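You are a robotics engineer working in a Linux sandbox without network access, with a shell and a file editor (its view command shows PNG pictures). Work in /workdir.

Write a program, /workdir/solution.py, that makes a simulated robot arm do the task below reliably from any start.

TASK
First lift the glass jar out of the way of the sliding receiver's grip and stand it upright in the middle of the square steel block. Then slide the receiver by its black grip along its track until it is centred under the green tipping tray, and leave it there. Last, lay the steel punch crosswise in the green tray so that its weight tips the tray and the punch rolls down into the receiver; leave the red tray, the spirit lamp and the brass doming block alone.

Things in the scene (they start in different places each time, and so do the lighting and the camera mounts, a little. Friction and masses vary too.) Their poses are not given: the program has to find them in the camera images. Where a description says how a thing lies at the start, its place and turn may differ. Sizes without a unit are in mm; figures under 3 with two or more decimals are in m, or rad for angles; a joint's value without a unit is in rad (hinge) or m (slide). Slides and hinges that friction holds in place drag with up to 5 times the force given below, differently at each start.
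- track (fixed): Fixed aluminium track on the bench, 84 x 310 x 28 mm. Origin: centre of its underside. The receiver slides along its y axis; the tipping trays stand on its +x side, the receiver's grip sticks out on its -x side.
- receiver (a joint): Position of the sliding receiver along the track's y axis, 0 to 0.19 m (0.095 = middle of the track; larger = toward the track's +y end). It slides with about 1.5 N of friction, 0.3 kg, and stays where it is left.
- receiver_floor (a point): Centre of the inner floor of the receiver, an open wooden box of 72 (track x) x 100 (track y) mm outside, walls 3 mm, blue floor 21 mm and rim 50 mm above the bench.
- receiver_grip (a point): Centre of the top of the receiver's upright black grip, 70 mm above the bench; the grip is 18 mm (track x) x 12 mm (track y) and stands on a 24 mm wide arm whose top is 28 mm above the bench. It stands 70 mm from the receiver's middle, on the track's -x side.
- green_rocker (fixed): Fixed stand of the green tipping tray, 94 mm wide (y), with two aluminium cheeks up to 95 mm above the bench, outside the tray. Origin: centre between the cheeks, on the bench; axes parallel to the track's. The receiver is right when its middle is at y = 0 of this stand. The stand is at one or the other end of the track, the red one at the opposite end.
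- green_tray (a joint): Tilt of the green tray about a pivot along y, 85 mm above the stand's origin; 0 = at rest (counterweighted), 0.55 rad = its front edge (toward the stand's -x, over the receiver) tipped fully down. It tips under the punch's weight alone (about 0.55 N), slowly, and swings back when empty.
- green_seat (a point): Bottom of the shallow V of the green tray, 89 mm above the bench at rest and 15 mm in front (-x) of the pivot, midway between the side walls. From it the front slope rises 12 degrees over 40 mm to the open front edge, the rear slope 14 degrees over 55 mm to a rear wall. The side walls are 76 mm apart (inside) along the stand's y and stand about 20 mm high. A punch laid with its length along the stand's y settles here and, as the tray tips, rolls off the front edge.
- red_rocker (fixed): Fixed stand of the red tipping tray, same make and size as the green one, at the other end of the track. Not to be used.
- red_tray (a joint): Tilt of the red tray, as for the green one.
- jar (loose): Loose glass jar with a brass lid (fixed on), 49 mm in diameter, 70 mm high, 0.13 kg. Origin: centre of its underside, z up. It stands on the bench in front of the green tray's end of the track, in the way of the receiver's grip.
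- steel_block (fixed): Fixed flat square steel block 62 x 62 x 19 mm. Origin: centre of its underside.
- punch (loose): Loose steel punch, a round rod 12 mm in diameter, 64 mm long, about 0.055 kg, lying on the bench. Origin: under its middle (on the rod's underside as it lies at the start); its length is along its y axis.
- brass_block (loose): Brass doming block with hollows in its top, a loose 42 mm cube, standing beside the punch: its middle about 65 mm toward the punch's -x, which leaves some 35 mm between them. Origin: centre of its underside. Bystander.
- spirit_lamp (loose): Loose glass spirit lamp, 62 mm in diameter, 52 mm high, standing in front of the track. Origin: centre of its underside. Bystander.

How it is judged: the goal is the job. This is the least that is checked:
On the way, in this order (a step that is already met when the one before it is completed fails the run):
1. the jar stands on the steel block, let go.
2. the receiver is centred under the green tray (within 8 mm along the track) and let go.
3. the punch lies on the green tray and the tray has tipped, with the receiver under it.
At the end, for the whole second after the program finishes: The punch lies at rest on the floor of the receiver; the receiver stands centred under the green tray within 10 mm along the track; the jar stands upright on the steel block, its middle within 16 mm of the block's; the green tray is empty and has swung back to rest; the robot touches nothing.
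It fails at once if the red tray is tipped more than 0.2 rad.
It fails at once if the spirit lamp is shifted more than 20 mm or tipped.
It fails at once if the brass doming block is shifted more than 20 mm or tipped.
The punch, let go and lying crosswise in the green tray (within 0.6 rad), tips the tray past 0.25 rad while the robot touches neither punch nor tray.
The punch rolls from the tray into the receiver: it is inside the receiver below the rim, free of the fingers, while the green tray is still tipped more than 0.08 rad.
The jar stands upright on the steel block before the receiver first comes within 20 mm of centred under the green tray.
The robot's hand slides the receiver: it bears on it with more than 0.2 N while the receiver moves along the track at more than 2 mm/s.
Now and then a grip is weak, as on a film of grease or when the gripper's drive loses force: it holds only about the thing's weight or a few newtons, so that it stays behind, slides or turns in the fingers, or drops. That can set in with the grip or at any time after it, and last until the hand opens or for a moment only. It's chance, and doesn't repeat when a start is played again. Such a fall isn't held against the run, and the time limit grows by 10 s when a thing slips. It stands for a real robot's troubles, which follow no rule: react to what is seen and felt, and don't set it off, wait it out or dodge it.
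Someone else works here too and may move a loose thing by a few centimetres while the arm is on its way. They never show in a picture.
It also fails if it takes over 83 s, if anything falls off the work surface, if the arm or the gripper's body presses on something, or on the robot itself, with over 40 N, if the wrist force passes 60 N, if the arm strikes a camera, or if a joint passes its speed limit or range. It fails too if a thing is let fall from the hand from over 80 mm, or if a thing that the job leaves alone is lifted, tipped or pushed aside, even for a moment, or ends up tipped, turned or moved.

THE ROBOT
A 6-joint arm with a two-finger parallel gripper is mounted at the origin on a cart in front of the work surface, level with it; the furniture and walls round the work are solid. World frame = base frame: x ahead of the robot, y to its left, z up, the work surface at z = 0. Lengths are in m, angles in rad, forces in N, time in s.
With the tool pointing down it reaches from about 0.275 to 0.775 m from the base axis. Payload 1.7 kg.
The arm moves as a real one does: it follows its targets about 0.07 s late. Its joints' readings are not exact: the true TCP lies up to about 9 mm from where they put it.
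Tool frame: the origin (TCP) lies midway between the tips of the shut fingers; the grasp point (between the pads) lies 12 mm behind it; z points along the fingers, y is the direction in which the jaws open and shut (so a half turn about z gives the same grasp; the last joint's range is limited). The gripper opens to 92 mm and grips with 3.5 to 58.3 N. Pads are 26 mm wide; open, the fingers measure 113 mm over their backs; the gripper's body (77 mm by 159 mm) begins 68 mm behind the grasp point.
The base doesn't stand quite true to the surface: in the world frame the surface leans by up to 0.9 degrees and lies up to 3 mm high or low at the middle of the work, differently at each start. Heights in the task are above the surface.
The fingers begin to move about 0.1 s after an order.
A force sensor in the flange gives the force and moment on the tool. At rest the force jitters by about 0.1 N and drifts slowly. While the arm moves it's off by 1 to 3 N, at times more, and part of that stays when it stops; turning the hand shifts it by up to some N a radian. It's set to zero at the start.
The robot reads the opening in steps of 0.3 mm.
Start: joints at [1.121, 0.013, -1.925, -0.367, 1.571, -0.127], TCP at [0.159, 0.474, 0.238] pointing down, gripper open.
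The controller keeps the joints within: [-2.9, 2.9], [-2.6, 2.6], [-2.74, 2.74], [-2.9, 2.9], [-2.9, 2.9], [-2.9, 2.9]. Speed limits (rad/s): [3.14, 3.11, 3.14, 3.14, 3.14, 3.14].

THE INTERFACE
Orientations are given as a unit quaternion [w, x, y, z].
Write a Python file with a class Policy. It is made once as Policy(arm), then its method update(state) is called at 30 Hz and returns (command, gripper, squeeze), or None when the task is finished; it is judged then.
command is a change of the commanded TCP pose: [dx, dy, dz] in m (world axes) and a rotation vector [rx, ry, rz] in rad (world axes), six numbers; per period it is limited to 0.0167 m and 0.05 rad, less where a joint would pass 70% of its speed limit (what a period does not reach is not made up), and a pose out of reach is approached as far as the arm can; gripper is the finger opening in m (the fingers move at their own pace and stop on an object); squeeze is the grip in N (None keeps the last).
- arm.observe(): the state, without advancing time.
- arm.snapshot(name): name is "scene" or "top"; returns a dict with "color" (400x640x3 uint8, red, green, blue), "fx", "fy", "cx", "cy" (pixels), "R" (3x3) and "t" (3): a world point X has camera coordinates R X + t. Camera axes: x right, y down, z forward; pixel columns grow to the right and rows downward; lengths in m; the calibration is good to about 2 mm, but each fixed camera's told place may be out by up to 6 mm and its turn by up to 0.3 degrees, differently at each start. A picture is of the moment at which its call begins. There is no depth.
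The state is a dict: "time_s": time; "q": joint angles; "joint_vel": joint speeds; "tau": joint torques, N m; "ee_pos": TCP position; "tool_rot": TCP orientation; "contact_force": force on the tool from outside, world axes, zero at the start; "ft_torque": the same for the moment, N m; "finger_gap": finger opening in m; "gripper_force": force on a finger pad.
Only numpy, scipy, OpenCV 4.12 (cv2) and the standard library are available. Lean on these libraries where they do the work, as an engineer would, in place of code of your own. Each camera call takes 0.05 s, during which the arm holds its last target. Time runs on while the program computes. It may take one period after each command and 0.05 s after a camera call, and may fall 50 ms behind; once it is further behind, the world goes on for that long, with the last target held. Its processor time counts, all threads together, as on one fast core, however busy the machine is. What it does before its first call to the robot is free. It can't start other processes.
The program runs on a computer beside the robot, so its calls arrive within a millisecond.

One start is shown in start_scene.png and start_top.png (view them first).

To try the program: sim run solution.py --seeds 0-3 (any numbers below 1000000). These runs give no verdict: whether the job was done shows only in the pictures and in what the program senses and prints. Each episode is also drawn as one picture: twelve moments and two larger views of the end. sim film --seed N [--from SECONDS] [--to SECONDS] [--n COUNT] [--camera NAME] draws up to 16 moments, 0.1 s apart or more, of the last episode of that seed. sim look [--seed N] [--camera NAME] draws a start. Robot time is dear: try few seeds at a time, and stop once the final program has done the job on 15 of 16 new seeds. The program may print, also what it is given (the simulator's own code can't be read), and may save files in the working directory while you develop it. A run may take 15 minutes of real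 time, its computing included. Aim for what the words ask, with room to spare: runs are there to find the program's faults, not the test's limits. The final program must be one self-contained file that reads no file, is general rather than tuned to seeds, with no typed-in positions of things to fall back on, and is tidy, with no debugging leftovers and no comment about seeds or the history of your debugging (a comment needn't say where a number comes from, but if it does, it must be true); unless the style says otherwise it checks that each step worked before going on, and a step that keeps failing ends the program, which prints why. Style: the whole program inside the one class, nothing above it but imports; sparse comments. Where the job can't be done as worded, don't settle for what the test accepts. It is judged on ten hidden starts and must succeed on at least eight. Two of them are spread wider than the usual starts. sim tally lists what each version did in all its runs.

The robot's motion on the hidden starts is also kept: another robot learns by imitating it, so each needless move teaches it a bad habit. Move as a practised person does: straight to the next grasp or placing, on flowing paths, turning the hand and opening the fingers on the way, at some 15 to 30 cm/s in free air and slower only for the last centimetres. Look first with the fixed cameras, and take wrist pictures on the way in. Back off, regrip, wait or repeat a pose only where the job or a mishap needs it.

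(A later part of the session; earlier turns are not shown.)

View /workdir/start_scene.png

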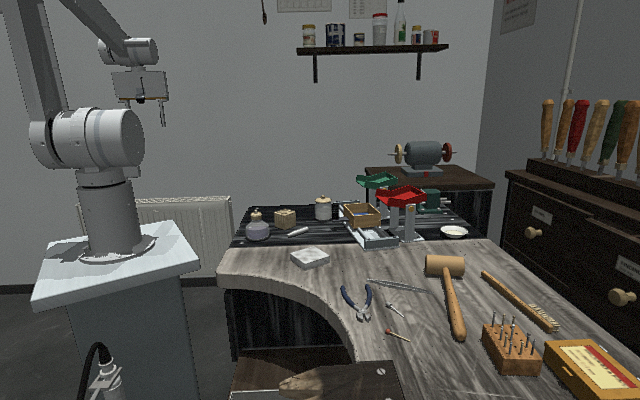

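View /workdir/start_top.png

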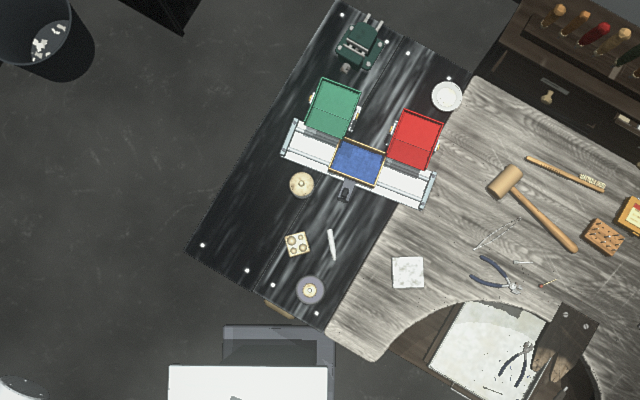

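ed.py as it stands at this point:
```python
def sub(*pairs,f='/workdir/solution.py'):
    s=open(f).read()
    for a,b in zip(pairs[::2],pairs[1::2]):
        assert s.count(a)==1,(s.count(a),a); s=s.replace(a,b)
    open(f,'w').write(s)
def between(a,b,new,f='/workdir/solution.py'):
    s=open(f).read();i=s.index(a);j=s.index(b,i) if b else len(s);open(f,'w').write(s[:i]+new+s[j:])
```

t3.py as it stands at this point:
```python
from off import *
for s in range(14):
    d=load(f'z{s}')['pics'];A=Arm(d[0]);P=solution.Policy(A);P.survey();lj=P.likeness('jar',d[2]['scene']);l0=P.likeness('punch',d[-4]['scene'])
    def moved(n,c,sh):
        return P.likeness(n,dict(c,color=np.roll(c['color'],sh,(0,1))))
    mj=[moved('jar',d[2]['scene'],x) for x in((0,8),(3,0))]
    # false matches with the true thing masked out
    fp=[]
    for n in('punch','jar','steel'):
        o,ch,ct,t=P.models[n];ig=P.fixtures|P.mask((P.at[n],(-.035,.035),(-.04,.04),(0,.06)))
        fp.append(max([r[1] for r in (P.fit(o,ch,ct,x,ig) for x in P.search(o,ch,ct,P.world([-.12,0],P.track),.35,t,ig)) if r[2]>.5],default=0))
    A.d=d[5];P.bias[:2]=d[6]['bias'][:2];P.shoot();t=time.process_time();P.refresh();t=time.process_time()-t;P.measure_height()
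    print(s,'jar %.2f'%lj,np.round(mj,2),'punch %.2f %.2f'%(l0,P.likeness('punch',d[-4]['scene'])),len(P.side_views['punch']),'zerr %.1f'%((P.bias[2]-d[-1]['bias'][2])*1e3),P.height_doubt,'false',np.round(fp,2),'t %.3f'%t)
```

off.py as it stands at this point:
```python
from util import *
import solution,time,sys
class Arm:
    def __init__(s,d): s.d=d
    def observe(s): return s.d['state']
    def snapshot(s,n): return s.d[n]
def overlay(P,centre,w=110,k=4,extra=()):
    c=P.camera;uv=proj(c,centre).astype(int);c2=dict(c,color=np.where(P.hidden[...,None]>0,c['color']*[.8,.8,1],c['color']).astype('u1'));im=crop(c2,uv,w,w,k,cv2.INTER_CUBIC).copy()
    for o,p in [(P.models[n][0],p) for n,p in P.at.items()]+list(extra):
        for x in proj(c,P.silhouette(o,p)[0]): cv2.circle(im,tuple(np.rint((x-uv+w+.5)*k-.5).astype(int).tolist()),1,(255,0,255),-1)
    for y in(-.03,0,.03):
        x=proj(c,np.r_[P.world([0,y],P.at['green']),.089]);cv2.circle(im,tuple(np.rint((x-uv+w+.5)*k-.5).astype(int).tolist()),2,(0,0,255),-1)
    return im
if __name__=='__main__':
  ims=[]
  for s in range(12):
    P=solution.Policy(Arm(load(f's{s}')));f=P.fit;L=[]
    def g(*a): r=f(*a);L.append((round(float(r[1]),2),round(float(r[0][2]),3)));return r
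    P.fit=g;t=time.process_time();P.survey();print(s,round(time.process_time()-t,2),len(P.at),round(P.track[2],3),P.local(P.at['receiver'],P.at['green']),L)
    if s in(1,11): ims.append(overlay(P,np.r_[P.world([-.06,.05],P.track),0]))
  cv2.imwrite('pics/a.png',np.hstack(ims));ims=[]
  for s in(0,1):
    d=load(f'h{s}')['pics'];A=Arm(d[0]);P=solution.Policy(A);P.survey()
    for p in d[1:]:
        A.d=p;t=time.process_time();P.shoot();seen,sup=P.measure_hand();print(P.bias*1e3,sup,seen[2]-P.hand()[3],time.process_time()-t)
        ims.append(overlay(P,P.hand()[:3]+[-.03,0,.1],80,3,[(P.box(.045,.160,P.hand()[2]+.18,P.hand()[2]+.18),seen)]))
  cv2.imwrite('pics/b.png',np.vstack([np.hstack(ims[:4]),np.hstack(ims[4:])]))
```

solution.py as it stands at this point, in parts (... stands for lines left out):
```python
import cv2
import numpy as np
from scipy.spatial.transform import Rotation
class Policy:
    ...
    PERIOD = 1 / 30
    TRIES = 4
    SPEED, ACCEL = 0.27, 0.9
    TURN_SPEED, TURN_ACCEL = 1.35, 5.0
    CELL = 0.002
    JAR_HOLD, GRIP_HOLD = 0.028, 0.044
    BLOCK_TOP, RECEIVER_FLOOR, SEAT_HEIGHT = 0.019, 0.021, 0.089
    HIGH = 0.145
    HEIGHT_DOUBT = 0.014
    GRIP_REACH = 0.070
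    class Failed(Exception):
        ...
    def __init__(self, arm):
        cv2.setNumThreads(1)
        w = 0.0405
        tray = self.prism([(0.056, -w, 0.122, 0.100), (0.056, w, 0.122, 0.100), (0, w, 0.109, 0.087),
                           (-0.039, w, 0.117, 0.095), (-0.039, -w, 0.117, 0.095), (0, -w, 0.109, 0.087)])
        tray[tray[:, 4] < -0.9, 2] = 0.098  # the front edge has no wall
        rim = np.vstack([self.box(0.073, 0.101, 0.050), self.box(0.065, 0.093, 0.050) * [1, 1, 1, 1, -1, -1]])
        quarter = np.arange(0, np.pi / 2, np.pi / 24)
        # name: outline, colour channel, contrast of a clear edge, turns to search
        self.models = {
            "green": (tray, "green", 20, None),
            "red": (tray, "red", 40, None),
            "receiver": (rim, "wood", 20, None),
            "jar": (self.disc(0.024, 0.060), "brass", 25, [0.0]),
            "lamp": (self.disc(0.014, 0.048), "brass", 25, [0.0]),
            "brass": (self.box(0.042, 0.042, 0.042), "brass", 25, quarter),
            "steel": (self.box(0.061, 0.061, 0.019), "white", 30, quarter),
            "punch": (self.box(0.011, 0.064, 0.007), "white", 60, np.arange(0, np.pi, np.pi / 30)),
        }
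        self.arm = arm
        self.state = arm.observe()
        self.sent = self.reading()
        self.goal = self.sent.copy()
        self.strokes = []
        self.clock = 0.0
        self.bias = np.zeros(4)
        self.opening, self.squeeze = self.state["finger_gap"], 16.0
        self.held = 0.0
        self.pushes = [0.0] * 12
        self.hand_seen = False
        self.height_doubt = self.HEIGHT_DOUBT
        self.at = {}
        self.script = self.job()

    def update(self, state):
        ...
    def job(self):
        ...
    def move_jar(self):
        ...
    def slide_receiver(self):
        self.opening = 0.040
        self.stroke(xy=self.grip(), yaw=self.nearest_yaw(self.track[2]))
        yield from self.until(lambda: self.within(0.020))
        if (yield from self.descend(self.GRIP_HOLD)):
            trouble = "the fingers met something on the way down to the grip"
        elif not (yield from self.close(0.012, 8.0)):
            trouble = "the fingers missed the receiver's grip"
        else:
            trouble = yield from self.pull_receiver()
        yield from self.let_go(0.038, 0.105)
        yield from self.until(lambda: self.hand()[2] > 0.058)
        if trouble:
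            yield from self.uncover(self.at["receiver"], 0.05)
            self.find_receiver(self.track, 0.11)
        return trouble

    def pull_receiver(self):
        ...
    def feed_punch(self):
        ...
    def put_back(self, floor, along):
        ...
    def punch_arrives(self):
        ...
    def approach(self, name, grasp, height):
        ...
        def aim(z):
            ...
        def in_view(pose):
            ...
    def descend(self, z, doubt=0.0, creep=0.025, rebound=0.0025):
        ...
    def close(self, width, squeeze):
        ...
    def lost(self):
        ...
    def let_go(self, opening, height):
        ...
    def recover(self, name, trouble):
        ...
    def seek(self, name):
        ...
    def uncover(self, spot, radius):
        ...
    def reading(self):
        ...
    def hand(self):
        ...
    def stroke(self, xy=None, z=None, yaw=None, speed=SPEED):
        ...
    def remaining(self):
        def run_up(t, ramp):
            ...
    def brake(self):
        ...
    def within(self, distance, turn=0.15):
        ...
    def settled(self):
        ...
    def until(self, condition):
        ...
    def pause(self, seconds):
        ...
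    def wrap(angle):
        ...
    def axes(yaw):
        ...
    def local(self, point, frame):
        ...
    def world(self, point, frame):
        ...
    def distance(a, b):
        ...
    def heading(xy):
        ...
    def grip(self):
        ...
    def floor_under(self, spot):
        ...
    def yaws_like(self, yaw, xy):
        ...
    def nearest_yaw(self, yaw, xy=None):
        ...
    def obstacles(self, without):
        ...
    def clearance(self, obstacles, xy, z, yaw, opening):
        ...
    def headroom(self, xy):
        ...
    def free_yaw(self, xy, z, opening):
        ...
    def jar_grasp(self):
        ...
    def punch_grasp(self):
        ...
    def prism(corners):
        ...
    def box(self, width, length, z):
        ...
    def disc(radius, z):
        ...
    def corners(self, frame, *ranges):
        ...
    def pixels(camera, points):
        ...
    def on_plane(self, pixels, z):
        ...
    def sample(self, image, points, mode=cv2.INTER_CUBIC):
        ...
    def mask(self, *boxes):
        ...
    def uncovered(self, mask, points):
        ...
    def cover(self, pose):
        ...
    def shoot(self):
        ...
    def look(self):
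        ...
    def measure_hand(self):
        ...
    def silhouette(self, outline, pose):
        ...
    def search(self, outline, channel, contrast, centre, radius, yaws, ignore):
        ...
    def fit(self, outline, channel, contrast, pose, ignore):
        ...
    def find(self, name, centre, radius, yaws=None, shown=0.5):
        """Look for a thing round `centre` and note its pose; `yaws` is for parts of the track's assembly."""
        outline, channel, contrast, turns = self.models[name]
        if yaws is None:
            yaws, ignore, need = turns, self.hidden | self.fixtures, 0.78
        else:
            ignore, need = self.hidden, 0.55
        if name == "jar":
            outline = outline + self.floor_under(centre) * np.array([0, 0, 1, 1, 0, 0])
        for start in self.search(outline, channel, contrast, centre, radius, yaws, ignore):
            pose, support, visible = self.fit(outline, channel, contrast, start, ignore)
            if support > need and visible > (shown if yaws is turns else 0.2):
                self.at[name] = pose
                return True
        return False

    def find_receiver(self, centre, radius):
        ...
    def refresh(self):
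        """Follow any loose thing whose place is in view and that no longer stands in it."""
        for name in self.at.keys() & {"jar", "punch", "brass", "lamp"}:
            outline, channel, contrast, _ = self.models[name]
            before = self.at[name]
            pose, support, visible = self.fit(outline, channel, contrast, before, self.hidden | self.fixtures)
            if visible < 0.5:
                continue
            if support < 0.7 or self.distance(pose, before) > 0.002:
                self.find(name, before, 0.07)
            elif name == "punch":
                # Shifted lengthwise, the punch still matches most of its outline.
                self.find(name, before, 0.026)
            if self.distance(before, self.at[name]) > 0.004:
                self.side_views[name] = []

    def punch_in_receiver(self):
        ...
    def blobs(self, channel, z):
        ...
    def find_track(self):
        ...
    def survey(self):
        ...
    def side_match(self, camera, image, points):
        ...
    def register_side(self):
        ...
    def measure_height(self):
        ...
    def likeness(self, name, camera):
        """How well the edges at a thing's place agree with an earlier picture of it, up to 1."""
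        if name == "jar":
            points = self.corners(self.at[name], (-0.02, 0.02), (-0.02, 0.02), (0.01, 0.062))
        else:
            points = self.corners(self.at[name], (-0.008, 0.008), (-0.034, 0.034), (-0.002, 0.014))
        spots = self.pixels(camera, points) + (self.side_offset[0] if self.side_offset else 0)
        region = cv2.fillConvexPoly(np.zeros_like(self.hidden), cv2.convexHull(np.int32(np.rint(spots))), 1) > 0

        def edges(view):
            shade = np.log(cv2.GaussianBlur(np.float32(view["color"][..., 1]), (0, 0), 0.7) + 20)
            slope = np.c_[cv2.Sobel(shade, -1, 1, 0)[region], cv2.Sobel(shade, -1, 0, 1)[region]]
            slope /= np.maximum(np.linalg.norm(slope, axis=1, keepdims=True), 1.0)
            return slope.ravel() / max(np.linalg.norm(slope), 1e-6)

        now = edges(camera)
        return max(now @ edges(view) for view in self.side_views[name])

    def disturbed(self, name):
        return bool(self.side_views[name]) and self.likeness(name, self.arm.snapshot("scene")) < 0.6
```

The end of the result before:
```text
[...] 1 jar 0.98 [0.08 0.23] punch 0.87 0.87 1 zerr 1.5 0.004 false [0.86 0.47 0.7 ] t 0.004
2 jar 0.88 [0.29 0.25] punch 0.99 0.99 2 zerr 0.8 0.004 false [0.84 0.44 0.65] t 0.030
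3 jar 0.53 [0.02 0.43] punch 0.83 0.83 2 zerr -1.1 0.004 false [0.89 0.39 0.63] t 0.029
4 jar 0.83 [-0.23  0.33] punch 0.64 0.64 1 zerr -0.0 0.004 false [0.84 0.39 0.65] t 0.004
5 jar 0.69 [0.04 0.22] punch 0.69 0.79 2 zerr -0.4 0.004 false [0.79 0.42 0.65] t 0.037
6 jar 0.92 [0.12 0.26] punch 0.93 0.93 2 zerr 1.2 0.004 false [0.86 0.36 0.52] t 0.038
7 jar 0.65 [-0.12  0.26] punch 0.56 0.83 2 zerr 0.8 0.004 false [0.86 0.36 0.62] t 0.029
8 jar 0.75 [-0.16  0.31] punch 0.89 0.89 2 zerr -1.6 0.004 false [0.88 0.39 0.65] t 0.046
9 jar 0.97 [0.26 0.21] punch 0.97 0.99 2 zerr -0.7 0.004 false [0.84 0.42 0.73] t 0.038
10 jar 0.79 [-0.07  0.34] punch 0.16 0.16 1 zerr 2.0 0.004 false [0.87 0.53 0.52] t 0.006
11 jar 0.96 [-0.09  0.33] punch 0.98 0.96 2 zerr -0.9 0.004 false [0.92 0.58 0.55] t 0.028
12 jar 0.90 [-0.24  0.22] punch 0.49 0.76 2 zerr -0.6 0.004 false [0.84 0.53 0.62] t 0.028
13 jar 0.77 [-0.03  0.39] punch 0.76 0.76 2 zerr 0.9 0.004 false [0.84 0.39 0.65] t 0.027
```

```bash
cd /workdir; cat > t4.py <<'E'
from off import *
np.set_printoptions(precision=0)
def prof(P,pose):
    pts,n=P.silhouette(P.models['punch'][0],pose);v=P.sample(P.images['white'],np.stack([pts-.003*n,pts+.004*n]));c=v[0]-v[1]
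    return np.r_[np.median(v[0]),np.percentile(c,25),np.median(c),np.median(c[16:19]),np.median(c[-3:])]
for s in range(0,14,2):
    d=load(f'z{s}')['pics'];A=Arm(d[0]);P=solution.Policy(A);P.survey();n='punch'
    o,ch,ct,t=P.models[n];ig=P.fixtures|P.mask((P.at[n],(-.035,.035),(-.04,.04),(0,.06)))
    print(s,prof(P,P.at[n]),[(r[0][:2]*1e3,round(float(r[1]),2),round(float(r[2]),2),prof(P,r[0])) for r in (P.fit(o,ch,ct,x,ig) for x in P.search(o,ch,ct,P.world([-.12,0],P.track),.35,t,ig))])
T=[];d=load('s0')
for s in range(200,240):
    d['top']['color']=cv2.imread(f'pics/look_{s}.png')[...,::-1].copy();P=solution.Policy(Arm(d))
    try: P.survey()
    except P.Failed as e: print(s,e)
    im=d['top']['color'][...,::-1].copy()
    for n,p in P.at.items():
        for x in proj(P.camera,P.silhouette(P.models[n][0],p)[0]): cv2.circle(im,tuple(np.rint(x).astype(int).tolist()),1 if n in('punch','jar','steel') else 0,(255,0,255),-1)
    im=im[50:340,180:460].copy();cv2.putText(im,f'{s} {len(P.at)}',(5,20),0,.6,(0,255,255),2);T.append(im)
cv2.imwrite('pics/a.png',np.vstack([np.hstack(T[i:i+8]) for i in range(0,40,8)]))
E
python3 t4.py | sed 's/array//g'
```

View /workdir/pics/a.png

```text
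0 [251. 197. 208. 222. 156.] [(([ 727., -301.]), 0.84, 1.0, ([154.,  71.,  87.,  10.,  11.], dtype=float32)), (([ 709., -291.]), 0.76, 1.0, ([154.,  52.,  84.,  24.,   7.], dtype=float32)), (([ 715., -225.]), 0.55, 1.0, ([157.,  59.,  74.,  21.,   8.], dtype=float32))]
2 [255. 208. 217. 188. 226.] [(([ 727., -299.]), 0.84, 1.0, ([159.,  76.,  92.,   9.,  14.], dtype=float32)), (([ 709., -288.]), 0.76, 1.0, ([158.,  52.,  90.,  20.,   5.], dtype=float32)), (([ 681., -294.]), 0.84, 1.0, ([160.,  23.,  56.,   4.,  15.], dtype=float32))]
4 [243. 205. 215. 161. 215.] [(([ 714., -299.]), 0.84, 1.0, ([147.,  74.,  87.,  11.,  15.], dtype=float32)), (([ 696., -288.]), 0.74, 1.0, ([146.,  48.,  86.,  22.,   5.], dtype=float32)), (([ 667., -293.]), 0.82, 1.0, ([150.,  16.,  53.,   5.,  14.], dtype=float32))]
6 [233. 184. 199. 144. 217.] [(([ 727., -304.]), 0.86, 0.92, ([138.,  63.,  74.,   9.,  10.], dtype=float32)), (([ 745., -314.]), 0.68, 1.0, ([134.,  31.,  67.,   1., -11.], dtype=float32)), (([ 335., -292.]), 0.58, 1.0, ([239.,  11., 102., 125., 109.], dtype=float32))]
8 [231. 191. 204. 160. 215.] [(([ 720., -302.]), 0.84, 1.0, ([135.,  70.,  81.,   9.,  12.], dtype=float32)), (([ 703., -292.]), 0.76, 1.0, ([136.,  44.,  81.,  20.,   4.], dtype=float32)), (([ 684., -303.]), 0.88, 0.89, ([136.,  13.,  46.,  -6.,  10.], dtype=float32))]
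10 [218. 171. 182. 157. 186.] [(([ 722., -298.]), 0.87, 1.0, ([131.,  66.,  74.,  68.,  15.], dtype=float32)), (([ 416., -171.]), 0.58, 1.0, ([225.,   8., 106., 112., 160.], dtype=float32)), (([ 396., -202.]), 0.61, 1.0, ([233.,   9., 135., 224., 155.], dtype=float32))]
12 [230. 183. 198. 228. 146.] [(([ 723., -297.]), 0.84, 1.0, ([135.,  71.,  82.,   9.,  14.], dtype=float32)), (([ 705., -287.]), 0.74, 1.0, ([134.,  47.,  77.,  20.,   3.], dtype=float32)), (([ 676., -292.]), 0.79, 1.0, ([137.,  19.,  52.,   5.,  11.], dtype=float32))]
[ WARN:0@6.391] global loadsave.cpp:275 findDecoder imread_('pics/look_200.png'): can't open/read file: check file path/integrity
Traceback (most recent call last):
  File "/workdir/t4.py", line 12, in <module>
    d['top']['color']=cv2.imread(f'pics/look_{s}.png')[...,::-1].copy();P=solution.Policy(Arm(d))
                      ~~~~~~~~~~~~~~~~~~~~~~~~~~~~~~~~^^^^^^^^^^
TypeError: 'NoneType' object is not subscriptable
```

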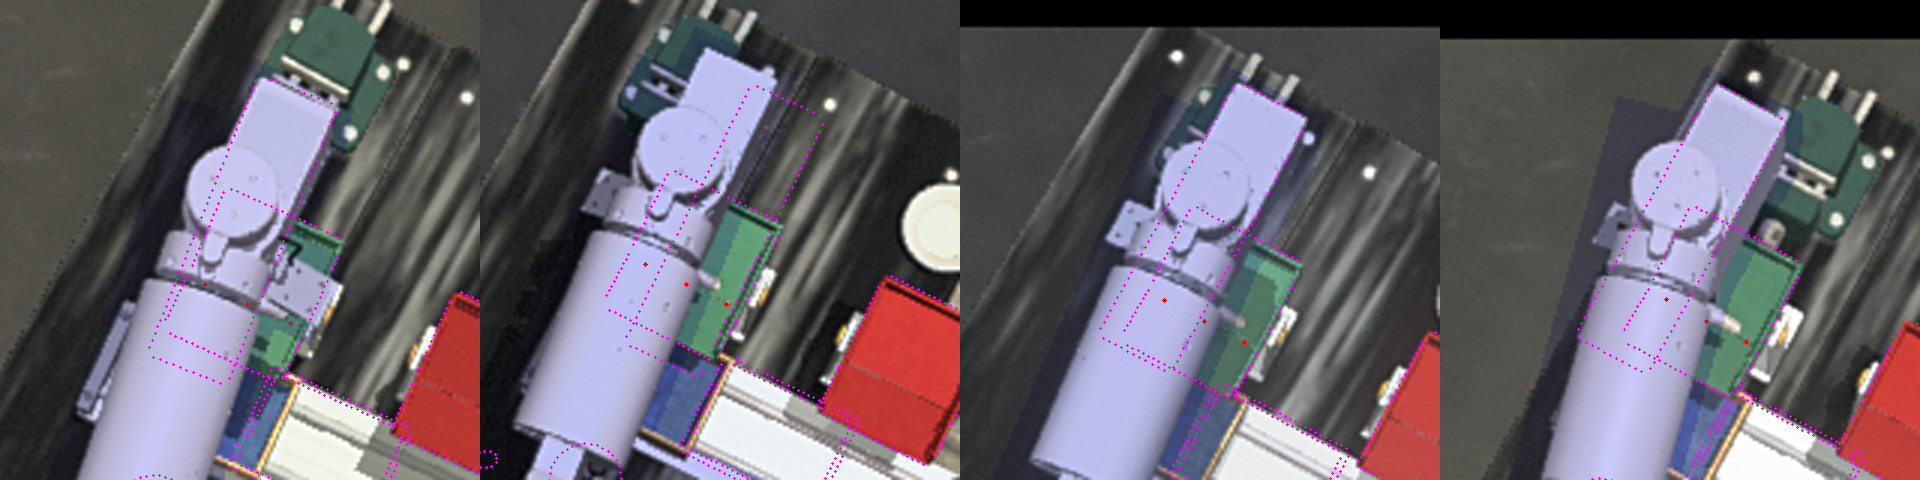

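```bash
cd /workdir; ls pics | grep look | wc -l; python3 - <<'E'
from ed import *
sub('(self.box(0.011, 0.064, 0.007), "white"','(rod, "white"',
'''        quarter =''','''        rod = self.box(0.011, 0.064, 0.007)
        rod = np.repeat(rod, np.where(abs(rod[:, 5]) > 0.5, 5, 1), axis=0)  # its ends tell it from wood grain
        quarter =''',
'''            if visible < 0.5:
                continue
            if support < 0.7 or self.distance(pose, before) > 0.002:
                self.find(name, before, 0.07)
            elif name == "punch":
                # Shifted lengthwise, the punch still matches most of its outline.
                self.find(name, before, 0.026)
''','''            if visible > 0.4 and (support < 0.7 or self.distance(pose, before) > 0.002):
                self.find(name, before, 0.07)
''',
'''        if name == "jar":
            points = self.corners(self.at[name], (-0.02, 0.02), (-0.02, 0.02), (0.01, 0.062))
''','''        if name == "jar":
            points = self.corners(self.at[name], (-0.024, 0.024), (-0.024, 0.024), (0.052, 0.066))
''','''            shade = np.log(cv2.GaussianBlur(np.float32(view["color"][..., 1]), (0, 0), 0.7) + 20)
''','''            r, g, b = cv2.split(cv2.log(cv2.GaussianBlur(np.float32(view["color"]), (0, 0), 0.7) + 20))
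            shade = 2 * (r - b) if name == "jar" else g
''','''        else:
            trouble = yield from self.pull_receiver()
''','''        else:
            self.side_views["punch"].append(self.arm.snapshot("scene"))
            trouble = yield from self.pull_receiver()
''','"scene")) < 0.6','"scene")) < 0.55')
sub("look_{s}","look_{s-197}","for s in range(0,14,2)","for s in []",f='t4.py')
sub("    A.d=d[5];","    P.side_views['punch'].append(d[4]['scene']);A.d=d[5];",f='t3.py')
E
OMP_NUM_THREADS=1 python3 t3.py; python3 t4.py
```

View /workdir/pics/a.png

```text
42
0 jar 0.97 [0.28 0.05] punch 0.62 0.83 3 zerr 0.9 0.004 false [0.74 0.53 0.65] t 0.005
1 jar 0.99 [0.43 0.05] punch 0.87 0.89 2 zerr 1.5 0.004 false [0.74 0.47 0.7 ] t 0.005
2 jar 0.98 [0.47 0.03] punch 0.99 0.99 3 zerr 0.8 0.004 false [0.74 0.44 0.65] t 0.005
3 jar 0.96 [0.4  0.03] punch 0.83 0.83 3 zerr -1.1 0.004 false [0.74 0.39 0.63] t 0.007
4 jar 0.96 [0.37 0.06] punch 0.64 0.71 2 zerr -0.0 0.004 false [0.74 0.39 0.65] t 0.005
5 jar 0.97 [0.4  0.07] punch 0.69 0.88 3 zerr -0.4 0.004 false [0.76 0.42 0.65] t 0.006
6 jar 0.99 [0.36 0.04] punch 0.93 0.93 3 zerr 1.2 0.004 false [0.77 0.36 0.52] t 0.004
7 jar 0.96 [ 0.32 -0.12] punch 0.56 0.85 3 zerr 0.8 0.004 false [0.74 0.36 0.62] t 0.004
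8 jar 0.96 [ 0.31 -0.02] punch 0.89 0.89 3 zerr -1.6 0.004 false [0.76 0.39 0.65] t 0.004
9 jar 0.99 [0.43 0.08] punch 0.97 0.99 3 zerr -0.7 0.004 false [0.74 0.42 0.73] t 0.006
10 jar 0.97 [ 0.36 -0.08] punch 0.16 1.00 2 zerr 2.0 0.004 false [0.74 0.53 0.52] t 0.006
11 jar 0.99 [0.27 0.06] punch 0.98 0.99 3 zerr -0.9 0.004 false [0.74 0.58 0.55] t 0.006
12 jar 0.98 [0.21 0.06] punch 0.50 0.76 3 zerr -0.6 0.004 false [0.74 0.53 0.62] t 0.006
13 jar 0.98 [0.44 0.05] punch 0.76 0.76 3 zerr 0.9 0.004 false [0.76 0.39 0.65] t 0.006
220 the trays and the receiver are not in the picture
```

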